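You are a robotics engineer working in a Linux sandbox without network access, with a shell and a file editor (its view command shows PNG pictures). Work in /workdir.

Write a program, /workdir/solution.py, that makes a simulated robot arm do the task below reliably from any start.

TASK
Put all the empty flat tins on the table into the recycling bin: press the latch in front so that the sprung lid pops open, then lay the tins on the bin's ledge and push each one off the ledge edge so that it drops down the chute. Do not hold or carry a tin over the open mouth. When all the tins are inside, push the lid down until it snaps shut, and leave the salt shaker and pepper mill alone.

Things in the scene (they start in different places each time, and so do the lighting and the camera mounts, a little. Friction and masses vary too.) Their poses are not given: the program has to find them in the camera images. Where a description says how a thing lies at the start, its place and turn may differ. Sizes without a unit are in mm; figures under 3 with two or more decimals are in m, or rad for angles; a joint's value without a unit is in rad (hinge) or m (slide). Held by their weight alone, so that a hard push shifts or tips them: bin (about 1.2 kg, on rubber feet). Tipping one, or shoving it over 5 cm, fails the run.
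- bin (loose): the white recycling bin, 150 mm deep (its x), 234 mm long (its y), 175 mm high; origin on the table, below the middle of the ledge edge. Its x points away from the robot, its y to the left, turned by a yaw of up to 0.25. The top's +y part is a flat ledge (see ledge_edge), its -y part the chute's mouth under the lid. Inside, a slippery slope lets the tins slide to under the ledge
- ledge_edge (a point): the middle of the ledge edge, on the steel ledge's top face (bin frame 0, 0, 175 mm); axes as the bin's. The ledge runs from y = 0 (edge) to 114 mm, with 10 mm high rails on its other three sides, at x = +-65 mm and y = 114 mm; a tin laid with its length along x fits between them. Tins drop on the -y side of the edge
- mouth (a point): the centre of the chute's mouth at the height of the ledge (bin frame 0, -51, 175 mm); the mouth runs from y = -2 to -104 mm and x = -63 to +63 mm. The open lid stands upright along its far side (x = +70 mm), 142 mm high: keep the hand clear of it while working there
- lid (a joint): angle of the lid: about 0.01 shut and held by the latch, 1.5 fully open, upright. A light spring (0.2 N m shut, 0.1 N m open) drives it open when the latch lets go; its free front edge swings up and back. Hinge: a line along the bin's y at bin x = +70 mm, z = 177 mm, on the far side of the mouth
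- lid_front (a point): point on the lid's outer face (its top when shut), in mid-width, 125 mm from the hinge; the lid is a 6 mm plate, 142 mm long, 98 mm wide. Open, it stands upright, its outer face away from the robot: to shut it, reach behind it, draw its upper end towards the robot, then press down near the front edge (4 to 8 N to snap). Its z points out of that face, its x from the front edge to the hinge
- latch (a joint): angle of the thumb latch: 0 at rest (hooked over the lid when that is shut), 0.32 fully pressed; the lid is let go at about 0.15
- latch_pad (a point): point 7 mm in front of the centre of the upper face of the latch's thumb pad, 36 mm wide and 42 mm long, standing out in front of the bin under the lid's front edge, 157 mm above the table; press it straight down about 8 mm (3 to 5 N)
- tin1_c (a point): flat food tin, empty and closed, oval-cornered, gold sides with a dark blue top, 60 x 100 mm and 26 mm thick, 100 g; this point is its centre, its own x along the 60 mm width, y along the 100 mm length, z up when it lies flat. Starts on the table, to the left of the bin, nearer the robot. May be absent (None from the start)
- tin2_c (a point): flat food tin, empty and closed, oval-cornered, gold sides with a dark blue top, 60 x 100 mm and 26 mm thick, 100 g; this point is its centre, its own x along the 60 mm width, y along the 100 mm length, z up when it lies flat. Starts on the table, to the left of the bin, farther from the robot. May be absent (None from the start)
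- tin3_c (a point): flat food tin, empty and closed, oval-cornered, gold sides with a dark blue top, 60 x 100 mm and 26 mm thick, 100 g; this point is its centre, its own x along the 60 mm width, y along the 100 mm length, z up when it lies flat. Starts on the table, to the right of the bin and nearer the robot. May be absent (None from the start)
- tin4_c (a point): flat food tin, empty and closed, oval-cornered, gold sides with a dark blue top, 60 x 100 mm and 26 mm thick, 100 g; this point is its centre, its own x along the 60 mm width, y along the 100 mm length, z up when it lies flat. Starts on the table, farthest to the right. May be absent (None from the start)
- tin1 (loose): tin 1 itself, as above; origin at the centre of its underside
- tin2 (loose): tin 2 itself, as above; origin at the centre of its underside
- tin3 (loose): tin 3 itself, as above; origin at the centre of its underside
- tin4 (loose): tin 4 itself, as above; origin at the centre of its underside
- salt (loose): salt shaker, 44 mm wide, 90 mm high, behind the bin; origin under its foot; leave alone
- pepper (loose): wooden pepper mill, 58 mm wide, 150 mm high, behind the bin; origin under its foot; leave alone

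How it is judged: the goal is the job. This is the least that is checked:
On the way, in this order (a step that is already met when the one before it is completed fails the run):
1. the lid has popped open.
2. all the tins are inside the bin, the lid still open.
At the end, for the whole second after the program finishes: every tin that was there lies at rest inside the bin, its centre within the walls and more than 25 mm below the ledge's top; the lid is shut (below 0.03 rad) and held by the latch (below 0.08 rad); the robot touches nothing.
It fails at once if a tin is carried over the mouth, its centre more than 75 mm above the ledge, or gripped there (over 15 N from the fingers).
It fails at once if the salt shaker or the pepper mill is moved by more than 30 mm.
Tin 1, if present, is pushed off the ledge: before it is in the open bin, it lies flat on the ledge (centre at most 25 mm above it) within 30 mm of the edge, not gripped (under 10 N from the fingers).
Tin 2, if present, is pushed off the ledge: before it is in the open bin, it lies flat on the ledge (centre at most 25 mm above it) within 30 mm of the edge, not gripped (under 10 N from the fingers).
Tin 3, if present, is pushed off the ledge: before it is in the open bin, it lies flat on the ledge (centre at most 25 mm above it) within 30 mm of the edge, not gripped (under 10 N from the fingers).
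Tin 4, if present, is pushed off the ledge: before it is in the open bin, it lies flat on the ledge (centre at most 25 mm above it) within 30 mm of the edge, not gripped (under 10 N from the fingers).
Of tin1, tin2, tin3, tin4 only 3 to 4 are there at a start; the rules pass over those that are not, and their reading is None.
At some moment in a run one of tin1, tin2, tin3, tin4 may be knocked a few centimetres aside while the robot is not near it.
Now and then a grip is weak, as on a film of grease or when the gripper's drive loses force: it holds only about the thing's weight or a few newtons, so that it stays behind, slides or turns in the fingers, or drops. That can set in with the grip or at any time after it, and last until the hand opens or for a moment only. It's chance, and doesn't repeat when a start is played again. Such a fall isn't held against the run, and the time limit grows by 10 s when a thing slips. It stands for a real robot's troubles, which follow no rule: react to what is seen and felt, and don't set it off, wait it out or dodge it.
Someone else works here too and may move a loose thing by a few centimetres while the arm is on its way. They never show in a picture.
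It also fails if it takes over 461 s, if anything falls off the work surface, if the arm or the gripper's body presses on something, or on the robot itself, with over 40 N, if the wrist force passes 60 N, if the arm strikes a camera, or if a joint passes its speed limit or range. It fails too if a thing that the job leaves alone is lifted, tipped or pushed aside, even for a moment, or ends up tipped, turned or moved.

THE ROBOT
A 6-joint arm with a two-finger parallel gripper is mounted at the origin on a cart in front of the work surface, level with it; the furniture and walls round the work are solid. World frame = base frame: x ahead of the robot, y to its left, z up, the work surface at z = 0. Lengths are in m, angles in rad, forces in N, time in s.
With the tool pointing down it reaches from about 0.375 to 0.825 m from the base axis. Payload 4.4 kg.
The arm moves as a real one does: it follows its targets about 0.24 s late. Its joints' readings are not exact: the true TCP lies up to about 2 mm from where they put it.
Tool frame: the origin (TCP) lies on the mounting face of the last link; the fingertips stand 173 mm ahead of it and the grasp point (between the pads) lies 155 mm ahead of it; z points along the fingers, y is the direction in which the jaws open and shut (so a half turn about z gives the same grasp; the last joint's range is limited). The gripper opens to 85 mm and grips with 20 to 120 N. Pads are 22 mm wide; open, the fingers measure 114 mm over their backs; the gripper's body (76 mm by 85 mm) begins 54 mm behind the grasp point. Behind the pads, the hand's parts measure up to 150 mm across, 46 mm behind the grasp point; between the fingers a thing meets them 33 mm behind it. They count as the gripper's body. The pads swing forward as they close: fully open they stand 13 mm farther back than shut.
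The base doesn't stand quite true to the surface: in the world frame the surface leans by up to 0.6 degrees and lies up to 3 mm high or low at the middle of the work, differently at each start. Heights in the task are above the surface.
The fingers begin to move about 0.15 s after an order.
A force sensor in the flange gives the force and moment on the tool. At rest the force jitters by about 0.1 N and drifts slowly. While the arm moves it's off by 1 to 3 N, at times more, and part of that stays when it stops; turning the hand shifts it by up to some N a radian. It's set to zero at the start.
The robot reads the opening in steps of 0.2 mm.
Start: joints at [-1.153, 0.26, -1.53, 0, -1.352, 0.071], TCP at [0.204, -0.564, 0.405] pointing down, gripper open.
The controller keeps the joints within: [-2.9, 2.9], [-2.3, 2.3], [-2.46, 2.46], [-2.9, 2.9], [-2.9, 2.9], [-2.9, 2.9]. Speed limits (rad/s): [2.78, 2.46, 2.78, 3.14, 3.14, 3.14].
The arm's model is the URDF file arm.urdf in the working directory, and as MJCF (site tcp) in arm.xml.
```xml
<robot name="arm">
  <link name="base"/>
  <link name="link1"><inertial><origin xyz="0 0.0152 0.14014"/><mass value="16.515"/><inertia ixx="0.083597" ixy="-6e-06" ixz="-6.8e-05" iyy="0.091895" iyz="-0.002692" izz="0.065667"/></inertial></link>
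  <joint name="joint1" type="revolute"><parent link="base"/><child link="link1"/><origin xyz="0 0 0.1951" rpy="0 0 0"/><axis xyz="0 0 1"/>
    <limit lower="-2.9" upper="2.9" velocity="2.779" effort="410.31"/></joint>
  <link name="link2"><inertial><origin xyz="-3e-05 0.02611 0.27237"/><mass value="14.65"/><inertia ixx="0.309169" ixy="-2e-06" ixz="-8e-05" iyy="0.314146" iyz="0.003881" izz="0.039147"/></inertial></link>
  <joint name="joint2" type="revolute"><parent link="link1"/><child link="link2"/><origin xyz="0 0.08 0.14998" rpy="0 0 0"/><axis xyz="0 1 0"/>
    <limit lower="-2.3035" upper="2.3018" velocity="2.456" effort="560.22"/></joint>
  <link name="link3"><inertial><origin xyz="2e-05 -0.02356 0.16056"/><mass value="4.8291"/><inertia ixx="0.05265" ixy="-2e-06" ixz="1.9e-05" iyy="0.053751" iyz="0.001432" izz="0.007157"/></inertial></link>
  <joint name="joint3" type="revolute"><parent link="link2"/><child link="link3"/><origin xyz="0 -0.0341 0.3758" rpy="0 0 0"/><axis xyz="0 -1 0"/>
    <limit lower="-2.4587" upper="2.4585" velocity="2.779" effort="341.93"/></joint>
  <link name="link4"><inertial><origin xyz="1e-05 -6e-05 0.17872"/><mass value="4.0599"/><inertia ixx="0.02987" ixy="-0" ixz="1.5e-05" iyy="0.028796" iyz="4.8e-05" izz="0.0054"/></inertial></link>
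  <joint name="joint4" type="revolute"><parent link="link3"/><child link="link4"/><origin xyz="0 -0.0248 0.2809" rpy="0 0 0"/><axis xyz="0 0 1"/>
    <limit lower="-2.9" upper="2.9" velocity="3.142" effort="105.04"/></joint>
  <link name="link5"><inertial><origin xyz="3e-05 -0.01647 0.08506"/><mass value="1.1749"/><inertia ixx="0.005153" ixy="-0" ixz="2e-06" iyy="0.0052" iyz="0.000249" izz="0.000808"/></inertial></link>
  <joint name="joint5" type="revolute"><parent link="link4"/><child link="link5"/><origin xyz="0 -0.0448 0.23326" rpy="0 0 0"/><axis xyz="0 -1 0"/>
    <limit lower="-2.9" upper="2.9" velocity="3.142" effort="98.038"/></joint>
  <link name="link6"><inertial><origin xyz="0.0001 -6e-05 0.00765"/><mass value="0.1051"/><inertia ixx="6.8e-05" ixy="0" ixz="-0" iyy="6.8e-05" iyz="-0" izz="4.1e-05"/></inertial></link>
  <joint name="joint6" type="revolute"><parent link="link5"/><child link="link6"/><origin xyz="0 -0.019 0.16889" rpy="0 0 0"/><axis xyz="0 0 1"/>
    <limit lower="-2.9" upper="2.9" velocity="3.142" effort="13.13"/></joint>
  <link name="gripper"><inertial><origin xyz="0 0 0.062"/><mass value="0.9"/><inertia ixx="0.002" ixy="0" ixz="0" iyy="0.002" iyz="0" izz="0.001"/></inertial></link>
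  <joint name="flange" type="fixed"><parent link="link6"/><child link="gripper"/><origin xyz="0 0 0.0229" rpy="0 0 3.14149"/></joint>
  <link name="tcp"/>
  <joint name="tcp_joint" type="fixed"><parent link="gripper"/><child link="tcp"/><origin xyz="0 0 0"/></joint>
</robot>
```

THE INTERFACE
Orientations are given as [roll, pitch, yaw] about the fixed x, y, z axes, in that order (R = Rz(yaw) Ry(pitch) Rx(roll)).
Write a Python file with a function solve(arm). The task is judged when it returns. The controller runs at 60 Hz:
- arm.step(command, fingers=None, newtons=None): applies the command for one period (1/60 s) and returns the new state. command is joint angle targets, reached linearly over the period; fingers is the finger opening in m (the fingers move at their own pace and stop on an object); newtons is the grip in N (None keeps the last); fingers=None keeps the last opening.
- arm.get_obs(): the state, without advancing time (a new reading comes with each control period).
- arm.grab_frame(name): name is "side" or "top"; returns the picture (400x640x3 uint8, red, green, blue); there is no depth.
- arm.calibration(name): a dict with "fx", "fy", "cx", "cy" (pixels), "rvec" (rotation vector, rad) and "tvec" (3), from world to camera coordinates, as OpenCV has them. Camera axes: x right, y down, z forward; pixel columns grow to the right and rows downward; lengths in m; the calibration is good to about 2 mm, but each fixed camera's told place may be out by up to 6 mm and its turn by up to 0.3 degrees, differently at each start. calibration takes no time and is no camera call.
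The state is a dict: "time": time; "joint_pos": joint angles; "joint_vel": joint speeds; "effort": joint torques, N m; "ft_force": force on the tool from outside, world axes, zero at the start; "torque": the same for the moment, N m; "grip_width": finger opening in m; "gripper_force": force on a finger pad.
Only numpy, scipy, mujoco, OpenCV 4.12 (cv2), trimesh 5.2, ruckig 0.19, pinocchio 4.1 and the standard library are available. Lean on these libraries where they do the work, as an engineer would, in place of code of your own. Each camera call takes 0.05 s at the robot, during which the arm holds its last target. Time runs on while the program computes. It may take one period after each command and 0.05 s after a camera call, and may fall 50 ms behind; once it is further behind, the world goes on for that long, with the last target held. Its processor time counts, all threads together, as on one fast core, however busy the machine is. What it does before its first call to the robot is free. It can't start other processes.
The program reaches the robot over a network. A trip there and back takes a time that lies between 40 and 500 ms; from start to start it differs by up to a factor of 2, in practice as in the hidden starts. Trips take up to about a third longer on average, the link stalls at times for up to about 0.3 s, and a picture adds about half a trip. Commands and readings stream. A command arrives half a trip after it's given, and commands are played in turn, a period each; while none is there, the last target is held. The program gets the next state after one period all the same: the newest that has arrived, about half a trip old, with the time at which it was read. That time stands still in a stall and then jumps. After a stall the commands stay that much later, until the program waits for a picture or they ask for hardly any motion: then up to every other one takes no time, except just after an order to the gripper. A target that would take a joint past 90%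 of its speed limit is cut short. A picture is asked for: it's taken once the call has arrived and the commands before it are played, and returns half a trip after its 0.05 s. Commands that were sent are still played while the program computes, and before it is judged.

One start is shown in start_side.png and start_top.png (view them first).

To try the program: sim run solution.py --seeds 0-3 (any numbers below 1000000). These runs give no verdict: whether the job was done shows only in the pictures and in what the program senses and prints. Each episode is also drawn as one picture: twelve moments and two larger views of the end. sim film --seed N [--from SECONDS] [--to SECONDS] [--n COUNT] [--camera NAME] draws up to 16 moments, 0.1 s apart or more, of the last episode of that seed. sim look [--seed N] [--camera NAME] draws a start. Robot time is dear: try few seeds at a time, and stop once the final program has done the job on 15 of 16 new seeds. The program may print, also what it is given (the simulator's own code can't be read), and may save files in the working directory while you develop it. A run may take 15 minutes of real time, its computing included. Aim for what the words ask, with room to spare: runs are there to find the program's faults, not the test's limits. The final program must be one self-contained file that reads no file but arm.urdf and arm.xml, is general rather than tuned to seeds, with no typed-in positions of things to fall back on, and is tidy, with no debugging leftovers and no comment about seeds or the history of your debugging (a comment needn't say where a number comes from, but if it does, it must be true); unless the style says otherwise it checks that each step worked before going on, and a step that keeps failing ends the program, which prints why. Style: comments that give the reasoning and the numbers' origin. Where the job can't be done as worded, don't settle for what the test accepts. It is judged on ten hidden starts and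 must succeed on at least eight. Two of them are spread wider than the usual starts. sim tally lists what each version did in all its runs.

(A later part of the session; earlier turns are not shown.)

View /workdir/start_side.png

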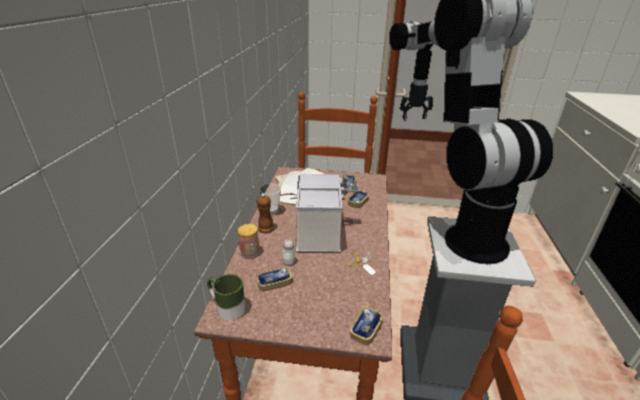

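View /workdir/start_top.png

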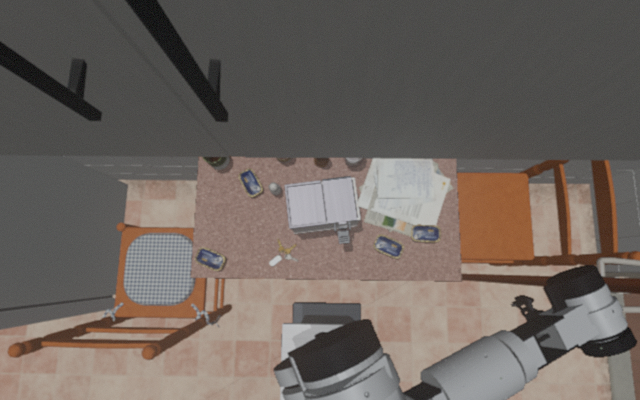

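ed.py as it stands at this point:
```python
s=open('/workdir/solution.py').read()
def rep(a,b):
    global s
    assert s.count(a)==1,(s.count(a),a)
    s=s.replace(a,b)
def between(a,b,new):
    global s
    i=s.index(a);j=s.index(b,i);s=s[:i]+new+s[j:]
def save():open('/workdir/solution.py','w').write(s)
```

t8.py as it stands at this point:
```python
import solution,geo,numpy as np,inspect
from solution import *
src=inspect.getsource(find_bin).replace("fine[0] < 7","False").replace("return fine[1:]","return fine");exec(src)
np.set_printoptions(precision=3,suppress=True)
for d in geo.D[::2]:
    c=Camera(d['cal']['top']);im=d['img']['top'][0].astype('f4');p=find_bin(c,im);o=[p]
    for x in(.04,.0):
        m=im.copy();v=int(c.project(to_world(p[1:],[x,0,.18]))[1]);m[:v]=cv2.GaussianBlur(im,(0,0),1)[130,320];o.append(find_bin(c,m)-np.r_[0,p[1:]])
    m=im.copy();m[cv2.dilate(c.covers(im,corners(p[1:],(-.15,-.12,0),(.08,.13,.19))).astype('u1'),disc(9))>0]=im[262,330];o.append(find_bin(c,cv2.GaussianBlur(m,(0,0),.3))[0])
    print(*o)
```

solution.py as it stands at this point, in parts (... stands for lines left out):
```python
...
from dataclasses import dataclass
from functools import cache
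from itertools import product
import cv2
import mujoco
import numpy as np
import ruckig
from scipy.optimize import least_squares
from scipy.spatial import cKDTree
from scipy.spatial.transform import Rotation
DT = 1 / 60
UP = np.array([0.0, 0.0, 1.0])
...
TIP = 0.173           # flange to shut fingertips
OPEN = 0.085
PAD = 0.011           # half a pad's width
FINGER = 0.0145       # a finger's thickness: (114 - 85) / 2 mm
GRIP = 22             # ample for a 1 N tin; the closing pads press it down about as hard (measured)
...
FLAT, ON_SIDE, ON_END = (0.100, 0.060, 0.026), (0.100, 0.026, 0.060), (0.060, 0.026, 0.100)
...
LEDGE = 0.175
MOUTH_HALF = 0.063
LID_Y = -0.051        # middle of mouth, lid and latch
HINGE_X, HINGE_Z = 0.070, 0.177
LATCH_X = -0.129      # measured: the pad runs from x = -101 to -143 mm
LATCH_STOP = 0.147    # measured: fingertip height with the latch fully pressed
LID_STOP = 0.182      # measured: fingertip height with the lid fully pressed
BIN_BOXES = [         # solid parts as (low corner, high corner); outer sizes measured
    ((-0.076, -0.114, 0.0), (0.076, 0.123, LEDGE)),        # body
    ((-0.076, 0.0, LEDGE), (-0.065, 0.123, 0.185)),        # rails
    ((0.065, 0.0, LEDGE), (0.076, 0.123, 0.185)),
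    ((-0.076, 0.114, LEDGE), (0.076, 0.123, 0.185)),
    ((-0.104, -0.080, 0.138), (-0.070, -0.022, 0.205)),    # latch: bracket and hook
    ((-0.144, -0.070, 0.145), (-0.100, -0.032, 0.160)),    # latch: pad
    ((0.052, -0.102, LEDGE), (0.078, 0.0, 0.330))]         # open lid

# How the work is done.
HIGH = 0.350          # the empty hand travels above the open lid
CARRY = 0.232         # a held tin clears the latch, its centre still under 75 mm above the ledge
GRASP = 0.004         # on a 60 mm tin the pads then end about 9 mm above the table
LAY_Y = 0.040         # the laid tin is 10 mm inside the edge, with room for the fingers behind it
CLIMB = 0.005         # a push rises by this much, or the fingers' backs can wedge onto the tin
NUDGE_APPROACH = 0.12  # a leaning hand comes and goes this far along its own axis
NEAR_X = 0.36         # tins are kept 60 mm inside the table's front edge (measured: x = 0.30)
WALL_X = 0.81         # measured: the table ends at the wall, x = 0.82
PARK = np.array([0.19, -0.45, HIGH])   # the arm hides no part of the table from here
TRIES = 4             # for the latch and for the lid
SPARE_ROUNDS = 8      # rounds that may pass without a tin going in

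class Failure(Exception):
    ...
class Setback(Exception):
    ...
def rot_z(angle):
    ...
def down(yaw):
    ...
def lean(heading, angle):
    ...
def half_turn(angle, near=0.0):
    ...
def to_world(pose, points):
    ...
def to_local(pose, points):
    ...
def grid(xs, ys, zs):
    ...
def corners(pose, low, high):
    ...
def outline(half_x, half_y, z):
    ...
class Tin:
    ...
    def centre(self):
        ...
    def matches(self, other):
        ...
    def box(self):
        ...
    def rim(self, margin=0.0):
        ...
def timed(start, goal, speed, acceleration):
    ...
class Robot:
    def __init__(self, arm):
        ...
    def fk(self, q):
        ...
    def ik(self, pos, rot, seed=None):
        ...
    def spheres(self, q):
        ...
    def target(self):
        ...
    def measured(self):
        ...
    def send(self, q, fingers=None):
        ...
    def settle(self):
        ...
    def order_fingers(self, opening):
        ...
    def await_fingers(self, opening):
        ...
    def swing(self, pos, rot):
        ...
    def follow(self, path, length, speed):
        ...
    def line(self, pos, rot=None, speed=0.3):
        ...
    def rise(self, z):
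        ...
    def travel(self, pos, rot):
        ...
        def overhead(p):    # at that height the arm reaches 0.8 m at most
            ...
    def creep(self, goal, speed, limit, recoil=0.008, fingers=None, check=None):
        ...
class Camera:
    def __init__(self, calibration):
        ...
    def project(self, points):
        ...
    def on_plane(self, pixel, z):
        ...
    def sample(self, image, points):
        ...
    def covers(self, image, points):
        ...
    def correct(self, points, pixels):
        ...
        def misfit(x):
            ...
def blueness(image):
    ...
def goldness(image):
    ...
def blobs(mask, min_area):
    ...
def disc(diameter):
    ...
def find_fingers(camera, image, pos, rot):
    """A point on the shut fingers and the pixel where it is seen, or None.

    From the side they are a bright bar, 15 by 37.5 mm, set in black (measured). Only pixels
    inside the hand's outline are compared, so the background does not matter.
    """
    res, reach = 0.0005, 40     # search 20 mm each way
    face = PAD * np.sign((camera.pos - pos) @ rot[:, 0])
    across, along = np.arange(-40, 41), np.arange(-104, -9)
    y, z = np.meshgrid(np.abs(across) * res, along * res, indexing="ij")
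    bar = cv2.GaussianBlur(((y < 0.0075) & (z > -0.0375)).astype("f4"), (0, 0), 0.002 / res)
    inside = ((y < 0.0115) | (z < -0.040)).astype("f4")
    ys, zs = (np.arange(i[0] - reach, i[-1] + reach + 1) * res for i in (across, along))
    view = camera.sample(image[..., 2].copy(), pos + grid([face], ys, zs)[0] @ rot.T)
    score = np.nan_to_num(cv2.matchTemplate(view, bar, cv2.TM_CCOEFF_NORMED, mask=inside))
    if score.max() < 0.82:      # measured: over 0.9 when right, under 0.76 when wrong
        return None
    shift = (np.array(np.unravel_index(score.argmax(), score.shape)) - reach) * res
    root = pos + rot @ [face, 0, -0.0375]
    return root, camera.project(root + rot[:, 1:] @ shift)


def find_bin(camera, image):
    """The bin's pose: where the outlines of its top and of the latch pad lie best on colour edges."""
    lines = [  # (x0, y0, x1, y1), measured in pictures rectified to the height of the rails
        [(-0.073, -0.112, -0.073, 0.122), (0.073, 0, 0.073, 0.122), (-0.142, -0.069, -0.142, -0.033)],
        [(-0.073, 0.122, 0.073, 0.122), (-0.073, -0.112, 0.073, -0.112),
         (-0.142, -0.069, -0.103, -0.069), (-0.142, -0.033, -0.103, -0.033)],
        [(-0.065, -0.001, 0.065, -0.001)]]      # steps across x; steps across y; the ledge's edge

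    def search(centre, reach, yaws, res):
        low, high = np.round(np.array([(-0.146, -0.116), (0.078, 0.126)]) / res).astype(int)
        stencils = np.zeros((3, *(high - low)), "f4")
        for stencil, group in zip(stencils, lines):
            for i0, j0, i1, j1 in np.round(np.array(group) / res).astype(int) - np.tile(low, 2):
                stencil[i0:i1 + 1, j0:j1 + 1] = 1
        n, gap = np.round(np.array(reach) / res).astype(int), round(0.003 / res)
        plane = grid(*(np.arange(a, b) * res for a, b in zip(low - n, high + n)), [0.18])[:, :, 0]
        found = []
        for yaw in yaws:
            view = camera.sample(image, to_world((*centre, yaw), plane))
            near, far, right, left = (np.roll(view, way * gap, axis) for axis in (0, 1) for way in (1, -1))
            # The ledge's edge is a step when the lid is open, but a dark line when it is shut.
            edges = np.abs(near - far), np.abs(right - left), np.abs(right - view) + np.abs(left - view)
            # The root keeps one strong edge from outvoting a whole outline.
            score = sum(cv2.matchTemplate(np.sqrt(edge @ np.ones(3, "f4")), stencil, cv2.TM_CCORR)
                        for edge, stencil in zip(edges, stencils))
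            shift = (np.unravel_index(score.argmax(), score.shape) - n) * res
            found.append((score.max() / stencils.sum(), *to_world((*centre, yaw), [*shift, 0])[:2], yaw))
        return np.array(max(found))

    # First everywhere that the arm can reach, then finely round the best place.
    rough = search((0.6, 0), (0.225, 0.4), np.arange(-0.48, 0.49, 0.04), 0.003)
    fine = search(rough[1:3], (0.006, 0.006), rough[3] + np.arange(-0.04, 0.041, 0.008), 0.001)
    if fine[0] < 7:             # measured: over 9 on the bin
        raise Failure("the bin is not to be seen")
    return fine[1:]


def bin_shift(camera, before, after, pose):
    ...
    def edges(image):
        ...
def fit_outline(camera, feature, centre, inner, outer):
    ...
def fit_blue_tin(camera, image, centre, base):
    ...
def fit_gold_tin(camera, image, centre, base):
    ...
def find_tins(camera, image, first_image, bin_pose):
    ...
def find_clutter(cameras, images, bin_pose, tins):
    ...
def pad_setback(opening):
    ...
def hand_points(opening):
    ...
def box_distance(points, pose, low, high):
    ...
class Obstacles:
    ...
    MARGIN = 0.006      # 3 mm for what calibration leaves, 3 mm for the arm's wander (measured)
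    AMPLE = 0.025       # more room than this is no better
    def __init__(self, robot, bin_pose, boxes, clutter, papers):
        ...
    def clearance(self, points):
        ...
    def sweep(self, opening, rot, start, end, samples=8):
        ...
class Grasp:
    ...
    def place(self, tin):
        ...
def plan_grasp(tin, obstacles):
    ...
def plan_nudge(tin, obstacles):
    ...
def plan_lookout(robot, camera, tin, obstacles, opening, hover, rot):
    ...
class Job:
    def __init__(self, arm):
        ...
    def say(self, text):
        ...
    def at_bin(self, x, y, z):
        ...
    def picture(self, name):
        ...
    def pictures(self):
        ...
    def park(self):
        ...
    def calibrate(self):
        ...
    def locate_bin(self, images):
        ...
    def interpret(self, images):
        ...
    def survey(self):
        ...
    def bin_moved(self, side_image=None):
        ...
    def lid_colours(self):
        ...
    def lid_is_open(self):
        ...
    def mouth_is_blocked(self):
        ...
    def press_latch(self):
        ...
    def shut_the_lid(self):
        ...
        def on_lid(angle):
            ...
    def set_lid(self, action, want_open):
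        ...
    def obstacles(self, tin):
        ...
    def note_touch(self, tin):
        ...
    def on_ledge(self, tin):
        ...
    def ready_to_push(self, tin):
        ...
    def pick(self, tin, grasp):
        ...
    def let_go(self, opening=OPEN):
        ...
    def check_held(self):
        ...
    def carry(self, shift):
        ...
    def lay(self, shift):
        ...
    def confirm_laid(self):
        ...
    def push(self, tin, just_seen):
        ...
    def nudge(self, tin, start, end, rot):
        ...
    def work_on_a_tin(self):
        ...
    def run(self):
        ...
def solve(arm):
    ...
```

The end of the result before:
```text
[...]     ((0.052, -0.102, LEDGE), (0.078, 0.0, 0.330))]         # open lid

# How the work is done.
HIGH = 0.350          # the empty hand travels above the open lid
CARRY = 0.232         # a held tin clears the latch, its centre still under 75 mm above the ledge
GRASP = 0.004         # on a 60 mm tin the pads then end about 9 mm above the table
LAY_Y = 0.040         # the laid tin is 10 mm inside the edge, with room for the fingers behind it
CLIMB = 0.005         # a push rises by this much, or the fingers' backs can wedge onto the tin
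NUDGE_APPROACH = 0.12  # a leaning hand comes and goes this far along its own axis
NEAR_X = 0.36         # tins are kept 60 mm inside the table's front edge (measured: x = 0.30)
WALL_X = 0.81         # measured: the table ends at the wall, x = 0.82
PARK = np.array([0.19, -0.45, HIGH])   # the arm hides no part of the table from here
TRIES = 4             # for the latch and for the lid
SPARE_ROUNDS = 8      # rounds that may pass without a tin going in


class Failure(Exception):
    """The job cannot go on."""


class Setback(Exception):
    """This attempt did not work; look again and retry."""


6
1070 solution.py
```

```bash
cd /workdir; python - <<'E'
from ed import *
rep('''def find_bin(camera, image):''','''def view_limit(camera, image, z):
    """The x beyond which the wall cabinet hides height z: the one edge that runs the table's length."""
    xs = np.arange(0.55, WALL_X, 0.002)
    view = camera.sample(image, grid(xs, np.arange(-0.4, 0.4, 0.005), [z])[:, :, 0])
    return xs[2 + np.percentile(np.abs(view[4:] - view[:-4]).sum(-1), 35, axis=1).argmax()]


def find_bin(camera, image):''')
rep("""
    def search(centre, reach, yaws, res):""","""    limit = view_limit(camera, image, 0.18) - 0.006
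    chance = 6                  # measured: how well the best wrong place scores

    def search(centre, reach, yaws, res):""")
rep("""            view = camera.sample(image, to_world((*centre, yaw), plane))
""","""            points = to_world((*centre, yaw), plane)
            view = camera.sample(image, points)
""")
between("            # The root keeps one strong edge","            shift = (np.unravel_index(score.argmax(), score.shape) - n)","""            # The root keeps one strong edge from outvoting a whole outline; what is hidden is neutral.
            votes = [np.where(points[..., 0] < limit, np.sqrt(edge @ np.ones(3, "f4")), chance) for edge in edges]
            score = sum(cv2.matchTemplate(vote, stencil, cv2.TM_CCORR) for vote, stencil in zip(votes, stencils))
""")
rep("    if fine[0] < 7:             # measured: over 9 on the bin","    if fine[0] < 7:             # measured: about 9 to 12 on a bin in full view")
rep("how well the best wrong place scores","about how well the best wrong place scores")
save()
E
sed -i 's/geo.D\[::2\]/geo.D/; s/m\[:v\]=cv2.GaussianBlur(im,(0,0),1)\[130,320\]/V,U=np.mgrid[:400,:640];ray=np.dstack([(U-c.centre[0])\/c.focal[0],(V-c.centre[1])\/c.focal[1],U*0+1])@c.rot;X=c.pos[0]+ray[...,0]*(.18-c.pos[2])\/ray[...,2];al=cv2.GaussianBlur((X>p[1]+x).astype("f4"),(0,0),.8)[...,None];m=(m*(1-al)+al*im[130,320]).astype("f4")/; s/o=\[p\]/o=[view_limit(c,im,.18).round(3),p]/' t8.py; python t8.py
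```

```bash
cd /workdir; sed -n '560,1090p' solution.py
```

```text
0.684 [9.585 0.591 0.037 0.216] [8.876 0.    0.    0.   ] [8.386 0.    0.    0.   ] 6.242552280426025
0.704 [ 9.686  0.605  0.085 -0.24 ] [ 9.163  0.     0.    -0.008] [ 8.693 -0.    -0.001 -0.008] 5.89784049987793
0.712 [ 9.55   0.574  0.011 -0.216] [8.921 0.    0.001 0.008] [8.594 0.001 0.004 0.008] 5.893433094024658
0.682 [9.457 0.551 0.1   0.04 ] [8.833 0.    0.    0.   ] [8.493 0.    0.    0.   ] 5.868274211883545
0.68 [10.721  0.547  0.131 -0.208] [ 9.994  0.    -0.    -0.008] [ 9.514  0.001 -0.     0.   ] 5.729942798614502
0.714 [11.018  0.583  0.015 -0.112] [10.166  0.     0.     0.   ] [9.438 0.    0.    0.   ] 5.633199691772461
0.706 [ 9.506  0.559  0.097 -0.064] [8.887 0.    0.    0.   ] [ 8.54 -0.    0.    0.  ] 6.189864158630371
0.684 [ 9.689  0.584  0.177 -0.136] [ 9.341  0.    -0.     0.   ] [ 8.873  0.    -0.     0.   ] 5.943315029144287
0.726 [11.676  0.576  0.136  0.144] [10.671  0.     0.001  0.   ] [9.933 0.    0.001 0.   ] 6.068960189819336
0.74 [11.257  0.629  0.065  0.128] [ 9.981 -0.     0.001  0.008] [9.512 0.    0.    0.   ] 5.667512893676758
0.698 [ 9.199  0.618  0.024 -0.184] [8.779 0.    0.    0.   ] [ 8.22 -0.    0.    0.  ] 6.69470739364624
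0.716 [10.821  0.588  0.016 -0.24 ] [9.254 0.    0.    0.   ] [8.673 0.    0.    0.   ] 6.659849166870117
```

```text
    return cells[taken][:, :2], table[cameras["top"].sample(paper, table) > 0][:, :2]


# ---------------------------------------------------------------------------------- planning

def pad_setback(opening):
    """How far the fingertips stand behind their shut position: 13 mm when open, along an arc."""
    return 0.013 * (opening / OPEN) ** 2.7


@cache
def hand_points(opening):
    """Points on the hand's surface, in its own frame (the linkage's outline is measured)."""
    half, back = opening / 2, pad_setback(opening)
    fingers = grid([-PAD, 0, PAD], [half, half + FINGER], -back - np.linspace(0, 0.037, 4)).reshape(-1, 3)
    links = np.linspace((0.015, half + 0.032, -0.039 - back), (0.015, 0.064 + half / 6, -0.085 - 2 * back), 6)
    palm = grid([0.02], [0, 0.02], [-0.052]).reshape(-1, 3)
    parts = np.concatenate([np.r_[fingers, links, palm] * [sx, sy, 1] for sx in (-1, 1) for sy in (-1, 1)])
    angles = np.linspace(0, 2 * np.pi, 12, endpoint=False)
    body = [(0.043 * np.cos(a), 0.043 * np.sin(a), -z) for a in angles for z in np.arange(0.072, 0.34, 0.04)]
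    return np.unique(np.r_[parts, body], axis=0)


def box_distance(points, pose, low, high):
    """Each point's distance from a box, negative inside."""
    local = to_local(pose, points)
    outside = np.maximum(low - local, local - high)
    return np.linalg.norm(np.maximum(outside, 0), axis=-1) + np.minimum(outside.max(-1), 0)


class Obstacles:
    """Everything but the tin that is being worked on."""
    MARGIN = 0.006      # 3 mm for what calibration leaves, 3 mm for the arm's wander (measured)
    AMPLE = 0.025       # more room than this is no better

    def __init__(self, robot, bin_pose, boxes, clutter, papers):
        self.robot, self.bin_pose = robot, bin_pose
        self.boxes = [(bin_pose, *box) for box in BIN_BOXES] + boxes
        self.clutter, self.papers = cKDTree(clutter), cKDTree(papers)

    def clearance(self, points):
        points = points.reshape(-1, 3)
        room = min(box_distance(points, *box).min() for box in self.boxes)
        low = points[points[:, 2] < 0.17]   # the pepper mill, 150 mm, is the tallest thing there
        if len(low):                        # seen less exactly, and not to be touched: 5 mm extra
            room = min(room, self.clutter.query(low[:, :2], distance_upper_bound=0.05)[0].min() - 0.005)
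        return room

    def sweep(self, opening, rot, start, end, samples=8):
        """Clearance of hand and arm along a straight move; negative if it is out of reach."""
        room = self.clearance(np.linspace(start, end, samples)[:, None] + hand_points(opening) @ rot.T)
        for pos in (start, end) if room > 0 else ():
            q = self.robot.ik(pos, rot)
            if q is None or not 0.4 < -q[4] < 2.2:      # the wrist neither straight nor folded
                return -1.0
            centres, radii = self.robot.spheres(q)      # the wrist's motor can come near the open lid
            room = min(room, WALL_X - (centres[:, 0] + radii).max(),
                       *((box_distance(centres, *box) - radii).min() for box in self.boxes))
        return room


@dataclass
class Grasp:
    shift: float        # along the tin, from its centre
    opening: float
    height: float       # of the hand above what the tin rests on
    room: float = 0.0

    def place(self, tin):
        return to_world(tin.pose, [self.shift, 0, tin.base + self.height])


def plan_grasp(tin, obstacles):
    """The best grasp from above across the tin's width; its room says whether it will do."""
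    height = GRASP + (0.006 if tin.base else 0)     # on the ledge the pads must pass over the rails
    rot, options = down(tin.pose[2]), []
    for shift, opening in product((0, -0.012, 0.012, -0.024, 0.024), (OPEN, 0.076)):
        grasp = Grasp(shift, opening, height)
        pos = grasp.place(tin)
        grasp.room = obstacles.sweep(opening, rot, pos, pos + 0.2 * UP, 5)
        if grasp.room > Obstacles.AMPLE:
            return grasp
        options.append(grasp)
    return max(options, key=lambda g: (g.room > Obstacles.MARGIN, g.room - 0.1 * abs(g.shift) + 0.2 * g.opening))


def plan_nudge(tin, obstacles):
    """A push with shut fingers that frees a hemmed-in tin, or topples one that stands.

    Returns (start, end, rotation of the hand) or None.
    """
    flat = tin.size == FLAT
    z = tin.base + (0.012 if flat else tin.size[2] - 0.018)
    # A tin follows best when pushed square on a face; next on its end at a slant, then
    # along or away from the bin.
    headings = [(0.0, tin.pose[2] + k * np.pi / 2) for k in (range(4) if flat else (1, 3))]
    if flat:
        headings += [(0.005, tin.pose[2] + end + slant) for end in (0, np.pi) for slant in (-0.45, 0.45)]
        headings += [(0.01, obstacles.bin_pose[2] + k * np.pi / 4) for k in range(2, 7)]
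    pushes = []
    for (cost, heading), distance in product(headings, (0.04, 0.07, 0.10, 0.14) if flat else (0.045,)):
        # A flat tin falls about 10 mm short of the fingers' travel (measured).
        travel = (distance - 0.01 if flat else distance + tin.size[2] / 2) * rot_z(heading)[:, 0]
        moved = Tin(tin.pose + travel, FLAT, tin.base)
        # It must not end up close to the table's front edge or ends (measured: |y| over 0.45).
        on_table = (moved.pose[0] >= min(NEAR_X, tin.pose[0]) - 0.015
                    and abs(moved.pose[1]) <= max(0.38, abs(tin.pose[1])))
        into_papers = travel[0] > -0.02 and obstacles.papers.query(moved.rim()[:, :2])[0].min() < 0.005
        swept = np.linspace(travel / 6, travel, 6)[:, None] + tin.rim()
        if on_table and not into_papers and obstacles.clearance(swept) > -0.003:
            room = min(plan_grasp(moved, obstacles).room, Obstacles.AMPLE)
            if room > 2 * Obstacles.MARGIN:     # frees it, even if it strays a little
                pushes.append((cost - room + 0.05 * distance, heading, distance))
            elif distance > 0.06 or not flat:   # only a step on the way: the longer the better
                pushes.append((1 + cost - room - 0.2 * distance, heading, distance))
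    # Ways to hold the hand, the upright and centred ones first: pushing off centre turns the tin.
    holds = sorted((angle + 25 * abs(aside), angle, obstacles.bin_pose[2] + k * np.pi / 4, aside, turn)
                   for angle in (0, 0.2, 0.4, 0.6, 0.8) for k in range(8 if angle else 1)
                   for aside in (0, -0.018, 0.018, -0.03, 0.03) for turn in (0, np.pi / 2))
    bearing = np.arctan2(tin.pose[1], tin.pose[0])
    for _, heading, distance in sorted(pushes):
        frame = (*tin.pose[:2], heading)
        rim = to_local(frame, tin.rim())
        for _, angle, towards, aside, turn in holds:
            rot = lean(towards, angle) @ down(half_turn(heading + turn, bearing))
            height = z + 0.008 * np.hypot(*rot[:2, 2])      # a leaning fingertip dips at one edge
            touch = rim[np.abs(rim[:, 1] - aside) < FINGER, 0].min() - FINGER
            overhang = 0.014 * max(0, -rot[:, 2] @ rot_z(heading)[:, 0])    # when leaning over the tin
            start = to_world(frame, [touch - overhang - 0.010, aside, height])
            end = to_world(frame, [touch - overhang + distance, aside, height + CLIMB])
            moves = [(start, end)]
            for pos in (start, end):
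                back = pos - NUDGE_APPROACH * rot[:, 2]
                moves += [(pos, back), (back, np.r_[back[:2], HIGH])]
            hand = hand_points(0) @ rot.T
            if (obstacles.clearance(start + hand) > Obstacles.MARGIN
                    and box_distance(start + hand, *tin.box()).min() > 0.003
                    and all(obstacles.sweep(0, rot, a, b, 6) > Obstacles.MARGIN for a, b in moves)):
                return start, end, rot
    return None


def plan_lookout(robot, camera, tin, obstacles, opening, hover, rot):
    """The place closest to hover from which the arm leaves the tin in the camera's view, or None."""
    rays = tin.rim(0.005)[::4] - camera.pos
    rays /= np.linalg.norm(rays, axis=1, keepdims=True)
    hand = hand_points(opening) @ rot.T
    room = min(obstacles.clearance(hover + hand), Obstacles.AMPLE)  # the way in is to be no tighter
    offsets = [distance * rot_z(k * np.pi / 6)[:, 0] + lift * UP
               for distance, lift, k in product((0.06, 0.08, 0.10, 0.13, 0.16), (0.01, 0.07, 0.17), range(12))]
    for offset in sorted(offsets, key=np.linalg.norm):
        pos = hover + offset
        q = robot.ik(pos, rot)
        if q is None or not 0.3 < pos[0] < 0.7:     # over the table, well short of the wall
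            continue
        centres, radii = robot.spheres(q)
        centres, radii = np.r_[centres, pos + hand], np.r_[radii, np.full(len(hand), 0.008)]
        in_view = np.all(np.linalg.norm(np.cross((centres - camera.pos)[:, None], rays), axis=-1).T > radii)
        if (in_view and obstacles.sweep(opening, rot, pos, hover) > room - 0.002
                and obstacles.sweep(opening, rot, pos, np.r_[pos[:2], HIGH]) > Obstacles.AMPLE):
            return pos
    return None


# ----------------------------------------------------------------------------------- the job

class Job:
    def __init__(self, arm):
        self.robot = Robot(arm)
        self.cameras = {name: Camera(arm.calibration(name)) for name in ("top", "side")}
        self.level = 0.0        # the table's height at the bin, known once the latch has been felt
        self.first = None       # pictures of the scene as it started
        self.images = None      # pictures in which the bin was last located
        self.bin = None
        self.tins, self.clutter, self.papers = [], None, None
        self.felt = []          # boxes for low things that only the fingers have found
        self.shut_lid = None    # what lid_colours() gives for the shut lid
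        self.missed = None      # the last tin that a close look did not find in its place
        self.pushed = 0

    def say(self, text):
        print(f"{self.robot.obs['time']:6.1f} s  {text}")

    def at_bin(self, x, y, z):
        return to_world(self.bin, [x, y, z + self.level])

    # Looking

    def picture(self, name):
        self.robot.settle()
        return self.robot.arm.grab_frame(name).astype("f4")

    def pictures(self):
        return {name: self.picture(name) for name in self.cameras}

    def park(self):
        self.robot.travel(PARK, down(np.arctan2(PARK[1], PARK[0])))

    def calibrate(self):
        """Correct the cameras by the fingers. As told they can be 13 mm out at the table, and the
        open jaws have only 12 mm to spare on each side of a tin."""
        self.robot.order_fingers(0)
        sightings = {name: [] for name in self.cameras}
        # Three places along the table, the fingers' bright side turned up to light and cameras.
        for y, tilt, names in ((-0.22, 0.96, ("top", "side")), (0.03, 0.96, ("top", "side")),
                               (0.26, 1.45, ("top",))):
            self.robot.swing(np.array([0.43, y, 0.30]), lean(np.pi / 2, tilt) @ down(np.pi / 2))
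            for name in names:
                image = self.picture(name)
                seen = find_fingers(self.cameras[name], image, *self.robot.measured())
                if seen:
                    sightings[name].append(seen)
        for name, seen in sightings.items():
            if seen:
                self.cameras[name].correct(*map(np.array, zip(*seen)))
            self.say(f"{name} camera: fingers seen {len(seen)} times")
        self.robot.swing(np.array([0.43, 0.03, HIGH]), down(0))

    def locate_bin(self, images):
        self.images = images
        self.bin = find_bin(self.cameras["top"], images["top"])

    def interpret(self, images):
        self.locate_bin(images)
        self.tins = find_tins(self.cameras["top"], images["top"], self.first["top"], self.bin)
        self.clutter, self.papers = find_clutter(self.cameras, images, self.bin, self.tins)

    def survey(self):
        self.park()
        self.interpret(self.pictures())

    def bin_moved(self, side_image=None):
        """Whether the bin has left the place where it was located; two pixels are about 6 mm."""
        image = self.picture("side") if side_image is None else side_image
        return bin_shift(self.cameras["side"], self.images["side"], image, self.bin) >= 2

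    def lid_colours(self):
        lid = to_world(self.bin, grid(np.linspace(-0.05, 0.05, 12), np.linspace(-0.088, -0.016, 10), [0.181]))
        return np.array([camera.sample(self.images[name], lid[:, :, 0]) for name, camera in self.cameras.items()])

    def lid_is_open(self):
        """Compared with the start, does either camera see something else where the lid was?"""
        change = np.abs(self.lid_colours() / self.shut_lid - 1).max(-1).mean((1, 2))
        return change.max() > 0.06

    def mouth_is_blocked(self):
        """From the side, does a tin hide the top 20 mm of the chute's far wall?"""
        wall = to_world(self.bin, grid(np.linspace(-0.045, 0.045, 20), [-0.104], np.linspace(0.155, 0.17, 4)))
        colours = self.cameras["side"].sample(self.images["side"], wall[:, 0] + self.level * UP)
        return np.mean((goldness(colours) > 0.1) | (blueness(colours) > 0.1)) > 0.4

    # The lid

    def press_latch(self):
        robot = self.robot
        robot.order_fingers(0)
        robot.travel(self.at_bin(LATCH_X, LID_Y, 0.22), down(self.bin[2]))
        if self.bin_moved():
            raise Setback("the bin was moved")
        robot.line(self.at_bin(LATCH_X, LID_Y, 0.166), speed=0.1)
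        # The latch takes up to 5 N, so 7.5 N means its end stop. That also tells the table's height.
        stop = robot.creep(self.at_bin(LATCH_X, LID_Y, LATCH_STOP - 0.009), 0.0025, 7.5)
        if stop is None or abs(stop[2] - LATCH_STOP) > 0.009:
            raise Setback("the latch was not felt where it should be")
        self.level = stop[2] - LATCH_STOP

    def shut_the_lid(self):
        robot, yaw = self.robot, self.bin[2]

        def on_lid(angle):
            # The fingertips' near edge rides on the outer face, 112 mm from the hinge. The hand
            # leans outward while the lid is up, to keep the wrist from the wall and within reach.
            x = HINGE_X - 0.112 * np.cos(angle) + 0.004 * np.sin(angle) + PAD
            z = HINGE_Z + 0.112 * np.sin(angle) + 0.004 * np.cos(angle)
            return self.at_bin(x, LID_Y, z), lean(yaw, 0.09 * angle ** 2) @ down(yaw)

        behind, nearly_shut = 1.62, 0.14    # lid angles; the first is 14 mm behind the open lid
        start, rot = on_lid(behind)
        robot.order_fingers(0)
        robot.travel(np.r_[start[:2], HIGH], rot)
        if self.bin_moved():
            raise Setback("the bin was moved")
        robot.line(start, speed=0.1)
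        robot.follow(lambda u: on_lid(behind + u * (nearly_shut - behind)), 0.112 * (behind - nearly_shut), 0.05)
        # Snapping takes up to 9 N at this lever, so 14 N means that the lid lies on the rim.
        goal = np.r_[robot.target()[0][:2], LID_STOP + self.level - 0.007]
        if robot.creep(goal, 0.002, 14) is None:
            raise Setback("the lid was not felt")

    def set_lid(self, action, want_open):
        word = "open" if want_open else "shut"
        for _ in range(TRIES):
            try:
                action()
            except Setback as why:
                self.say(why)
            self.survey()
            if self.lid_is_open() == want_open:
                self.say(f"the lid is {word}")
                return
        raise Failure(f"the lid is not {word} after {TRIES} tries")

    # The tins

    def obstacles(self, tin):
        boxes = [other.box() for other in self.tins if other is not tin] + self.felt
        return Obstacles(self.robot, self.bin, boxes, self.clutter, self.papers)

    def note_touch(self, tin):
        """A fingertip came down on something beside the tin. If that was over papers, remember it.

        Loose sheets and the solid pile behind them look alike, so only touch finds the pile's
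        front. It lies between the tin and the far side of the fingers, and is about as high as a tin.
        """
        pos, rot = self.robot.measured()
        hand = hand_points(OPEN if self.robot.obs["grip_width"] > 0.01 else 0)
        tips = pos + hand[hand[:, 2] > -0.02] @ rot.T
        far = tips[tips[:, 0].argmax()]
        if self.obstacles(tin).papers.query(far[:2])[0] < 0.01:
            front = max(far[0] - 0.02, tin.rim()[:, 0].max() + 0.004)
            self.felt.append(((front, far[1], 0), (0, -0.12, 0), (0.2, 0.12, 0.03)))

    def on_ledge(self, tin):
        """A tin's x, y and yaw in the bin's frame."""
        return *to_local(self.bin, tin.centre)[:2], half_turn(tin.pose[2] - self.bin[2])

    def ready_to_push(self, tin):
        """Flat on the ledge, and so placed that it will pass through the mouth."""
        reach = np.abs(to_local(self.bin, tin.rim())[:, 0]).max()
        return tin.base > 0 and tin.size == FLAT and reach < MOUTH_HALF - 0.002 and abs(self.on_ledge(tin)[2]) < 0.4

    def pick(self, tin, grasp):
        """Grip the tin and lift it."""
        robot, top = self.robot, self.cameras["top"]
        rot = down(tin.pose[2])
        robot.order_fingers(grasp.opening)
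        hover = grasp.place(tin) + (0.04 + self.level) * UP
        # Take a last look from close by, since things get moved meanwhile. If such a look failed
        # although the tin has not moved since, the view was at fault, and touch alone must do.
        lookout = None
        if not tin.base and not tin.matches(self.missed):
            lookout = plan_lookout(robot, top, tin, self.obstacles(tin), grasp.opening, hover, rot)
        robot.travel(hover if lookout is None else lookout, rot)
        if lookout is not None:
            if not any(map(tin.matches, find_tins(top, self.picture("top"), self.first["top"], self.bin))):
                self.missed = tin
                raise Setback("the tin was moved")
            robot.line(hover, speed=0.2)
        # Creep from 7 mm above where a fingertip could land on the tin: the table may lean that much.
        goal = grasp.place(tin) + self.level * UP
        robot.line(np.r_[goal[:2], tin.base + self.level + FLAT[2] - pad_setback(grasp.opening) + 0.007], speed=0.1)
        if robot.creep(goal, 0.002, 4) is not None:
            self.note_touch(tin)
            raise Setback("a finger met something on the way down")
        robot.order_fingers(0)
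        gap = robot.await_fingers(0)
        if abs(gap - FLAT[1]) > 0.005:
            self.let_go(grasp.opening)
            raise Setback(f"the jaws stopped at {gap * 1000:.0f} mm, not on the tin's width")
        if grasp.room < Obstacles.AMPLE: # a brisk start pulls the hand about 6 mm sideways (measured)
            robot.line(goal + 0.02 * UP, speed=0.03)
        robot.rise(CARRY + self.level)

    def let_go(self, opening=OPEN):
        self.robot.order_fingers(opening)
        self.robot.await_fingers(opening)

    def check_held(self):
        if self.robot.obs["grip_width"] < FLAT[1] - 0.01:
            raise Setback("the tin slipped from the fingers")

    def carry(self, shift):
        """Bring the held tin over the ledge from the front, so that it never passes over the mouth."""
        robot = self.robot
        for _ in range(TRIES):
            rot = down(self.bin[2])
            front = max(-0.18, NEAR_X - self.bin[0])     # a tin that falls here misses the latch
            x, y, _ = to_local(self.bin, robot.target()[0])
            if y < 0 and x > front:
                robot.line(self.at_bin(front, max(y, -0.22), CARRY))
            self.check_held()
            robot.line(self.at_bin(front, 0.06, CARRY), rot)
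            moved = self.bin_moved()
            self.check_held()
            if moved:
                self.say("the bin was moved")
                self.locate_bin(self.pictures())    # from here the top camera sees all of it
                continue
            robot.line(self.at_bin(shift, 0.06, CARRY))
            if not self.bin_moved():
                self.check_held()
                return
        raise Failure("the bin will not stay in one place")

    def lay(self, shift):
        """Lower the tin until it is felt to touch, and let go."""
        robot = self.robot
        robot.line(self.at_bin(shift, LAY_Y, CARRY - 0.008), speed=0.1)
        # A tin that has turned in the fingers touches early but gives way. One that has slid down
        # or out does not give, so the hand goes slowly from just above a lying tin's top.
        for z, speed in ((LEDGE + FLAT[2] + 0.003, 0.015), (LEDGE + GRASP - 0.008, 0.003)):
            if robot.creep(self.at_bin(shift, LAY_Y, z), speed, 4, recoil=0.001, fingers=OPEN,
                           check=self.check_held) is not None:
                break
        self.let_go()

    def confirm_laid(self):
        """With the hand raised and shut, check from the side that the tin lies ready; return it."""
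        self.robot.line(self.at_bin(0, LAY_Y, CARRY))
        self.robot.order_fingers(0)
        self.robot.line(self.at_bin(0, LAY_Y, 0.27))
        image = self.picture("side")
        expected = self.at_bin(0, LAY_Y, LEDGE)
        tin = fit_blue_tin(self.cameras["side"], image, expected, expected[2])
        # Looking along the ledge at a slant, this camera puts a tin 4 to 11 mm too near (measured).
        if (tin is None or not self.ready_to_push(tin) or abs(self.on_ledge(tin)[1] - 0.007 - LAY_Y) > 0.010
                or self.bin_moved(image)):
            raise Setback("the tin is not seen lying square on the ledge")
        # The jaws fixed its y better than this camera can tell it.
        return Tin(np.r_[self.at_bin(self.on_ledge(tin)[0], LAY_Y, 0)[:2], self.bin[2]], FLAT, LEDGE)

    def push(self, tin, just_seen):
        """Push the tin off the ledge's edge with the back of the shut fingers."""
        robot, rot = self.robot, down(self.bin[2])
        x = self.on_ledge(tin)[0]
        y = to_local(self.bin, tin.rim())[:, 1].max() + FINGER + 0.013
        z = LEDGE + 0.013       # above the 10 mm rails, below the tin's top
        robot.order_fingers(0)
        if just_seen:
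            robot.line(self.at_bin(x, y, CARRY), rot)
            robot.await_fingers(0)
            robot.line(self.at_bin(x, y, z), speed=0.08)
        else:
            robot.travel(self.at_bin(x, y, CARRY), rot)
            if self.bin_moved():
                raise Setback("the bin was moved")
            robot.line(self.at_bin(x, y, LEDGE + FLAT[2] + 0.004), speed=0.08)
            if robot.creep(self.at_bin(x, y, z), 0.003, 4) is not None:
                raise Setback("the fingers met something behind the tin")
        # Sliding takes under 1 N and tipping the bin about 7 N. The fingers' face ends at the edge.
        if robot.creep(self.at_bin(x, FINGER, z + CLIMB), 0.025, 5) is not None:
            raise Setback("the tin stuck on the ledge")
        self.pushed += 1

    def nudge(self, tin, start, end, rot):
        robot = self.robot
        start, end = start + self.level * UP, end + self.level * UP
        robot.order_fingers(0)
        # The hand crosses the table upright, because a leaning one dips during a swing.
        upright, above = down(np.arctan2(rot[1, 0], rot[0, 0])), start - NUDGE_APPROACH * rot[:, 2]
        robot.travel(np.r_[above[:2], HIGH], upright)
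        robot.line(robot.target()[0], rot)
        robot.line(above)
        robot.line(start + 0.020 * rot[:, 2] / rot[2, 2], speed=0.2)     # just above a tin's height
        if robot.creep(start, 0.0025, 4) is None:
            robot.creep(end, 0.02, 6)
        else:
            self.say("the fingers met something on the way down")
            self.note_touch(tin)
        for distance, speed in ((0.02, 0.03), (NUDGE_APPROACH - 0.02, 0.2)):
            robot.line(robot.target()[0] - distance * rot[:, 2], speed=speed)
        robot.rise(HIGH)
        robot.line(robot.target()[0], upright)

    def work_on_a_tin(self):
        """One round. The ledge is cleared first; otherwise the tin with most room goes first."""
        tins = [tin for tin in self.tins if tin.base] or self.tins
        if self.ready_to_push(tins[0]):
            self.push(tins[0], just_seen=False)
            return
        grasps = [(plan_grasp(tin, self.obstacles(tin)), tin) for tin in tins if tin.size == FLAT]
        grasps = [(grasp, tin) for grasp, tin in grasps if grasp.room > Obstacles.MARGIN]
        if grasps:
            grasp, tin = max(grasps, key=lambda pair: pair[0].room)
            self.pick(tin, grasp)
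            self.carry(grasp.shift)
            self.lay(grasp.shift)
            self.push(self.confirm_laid(), just_seen=True)
            return
        for tin in tins:
            plan = plan_nudge(tin, self.obstacles(tin))
            if plan:
                self.say("no room to grip a tin as it lies: pushing it clear")
                self.nudge(tin, *plan)
                return
        raise Failure("a tin lies where it can be neither gripped nor pushed clear")

    def run(self):
        self.park()
        self.first = self.pictures()
        self.calibrate()
        self.interpret(self.first)
        self.shut_lid = self.lid_colours()
        total = len(self.tins)
        self.say(f"bin at {np.round(self.bin, 3)}, {total} tins")
        self.set_lid(self.press_latch, want_open=True)
        for _ in range(total + SPARE_ROUNDS):
            if not self.tins:
                break
            try:
                self.work_on_a_tin()
            except Setback as why:
                self.say(why)
            self.survey()
            if self.mouth_is_blocked():
                raise Failure("a tin is stuck in the mouth")
            self.say(f"tins left: {len(self.tins)}")
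        if self.tins:
            raise Failure(f"{len(self.tins)} tins are still outside after {SPARE_ROUNDS} extra rounds")
        if self.pushed < total:
            self.say(f"only {self.pushed} of {total} tins were pushed in, but no other is to be seen")
        self.set_lid(self.shut_the_lid, want_open=False)


def solve(arm):
    job = Job(arm)
    try:
        job.run()
        job.say("done")
    except Failure as why:
        job.say(f"giving up: {why}")
```

```bash
cd /workdir; python - <<'E'
from ed import *
rep("the first is 14 mm behind","the first is 13 mm behind")
rep("Obstacles.AMPLE: # a brisk","Obstacles.AMPLE:    # a brisk")
rep("# 3 mm for what calibration leaves, 3 mm for the arm's wander (measured)","# 3 mm allowed for what calibration leaves, 3 mm for the slow arm's wander")
rep("# the pepper mill, 150 mm, is the tallest thing there","# nothing there is much taller than the 150 mm pepper mill")
rep("# Sliding takes under 1 N and tipping the bin about 7 N. The fingers' face ends at the edge.","# A tin slides at about 1 N; by its mass and size the bin would tip at about 7 N.\n        # The push ends with the fingers' face at the edge, well after the tin has toppled in.")
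rep("falls about 10 mm short of the fingers' travel (measured).","tends to fall a little short of the fingers' travel.")
rep("""        for name, seen in sightings.items():
""","""        for name, seen in sightings.items():    # a camera that saw nothing stays as told; touch guards the rest
""")
rep("NUDGE_APPROACH = 0.12  # a leaning hand comes and goes this far along its own axis","APPROACH = 0.12       # a leaning hand comes and goes this far along its own axis")
import ed
ed.s=ed.s.replace("NUDGE_APPROACH","APPROACH")
rep("""        if self.obstacles(tin).papers.query(far[:2])[0] < 0.01:""","""        if np.any(np.linalg.norm(self.papers - far[:2], axis=1) < 0.01):""")
rep("""    def nudge(self, tin, start, end, rot):
""",'''    def nudge(self, tin, start, end, rot):
        """Make a push from plan_nudge. The next survey shows what it achieved."""
''')
rep("""    def set_lid(self, action, want_open):
""",'''    def set_lid(self, action, want_open):
        """Repeat action until the cameras, with the hand well away, show the lid as wanted."""
''')
rep("""    def clearance(self, points):
""",'''    def clearance(self, points):
        """The least distance from any of the points to an obstacle."""
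''')
rep("""        return change.max() > 0.06
""","""        return change.max() > 0.06      # measured: about 0.01 when shut, 0.2 or more when open
""")
rep("A fingertip came down on something beside the tin. If that was over papers, remember it.","A fingertip came down on something beside the tin. If that was over papers, remember it.")
save()
E
python - <<'E'
from solution import *
import solution,inspect,pickle,glob
exec(inspect.getsource(find_fingers).replace("if score.max() < 0.82:","if True:").replace("return None","return score.max()"))
class A:
    def get_obs(s):return dict(joint_pos=np.zeros(6))
r=Robot(A())
for d in glob.glob('data/r*'):
    o=[]
    for f in sorted(glob.glob(d+'/0[01]*.pkl')):
        x=pickle.load(open(f,'rb'));p,R=r.fk(x['obs']['joint_pos'])
        if abs(p[2]-.3)<.01:
            c=Camera.__new__(Camera);c.__dict__=x['cam'];o.append(round(float(find_fingers(c,x['im'].astype('f4'),p,R)),2))
    print(d,o)
print(cKDTree(np.zeros((0,2))).query(np.zeros((3,2)))[0])
E
python t3.py | grep -c Grasp; python -m pyflakes solution.py 2>/dev/null; awk 'length>120' solution.py
```

```text
data/r81083 [0.91, 0.95, 0.95, 0.96, 0.95]
data/r93666 [0.92, 0.95, 0.92, 0.96, 0.94]
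data/r19685 []
data/r26605 [0.93, 0.95, 0.96, 0.96, 0.95]
data/r96132 [0.92, 0.95, 0.95, 0.92, 0.95]
data/r53194 [0.92, 0.94, 0.94, 0.92, 0.95]
data/r59253 [0.91, 0.96, 0.94, 0.97, 0.95]
data/r23848 [0.94, 0.94, 0.93, 0.92, 0.95]
[inf inf inf]
41
```

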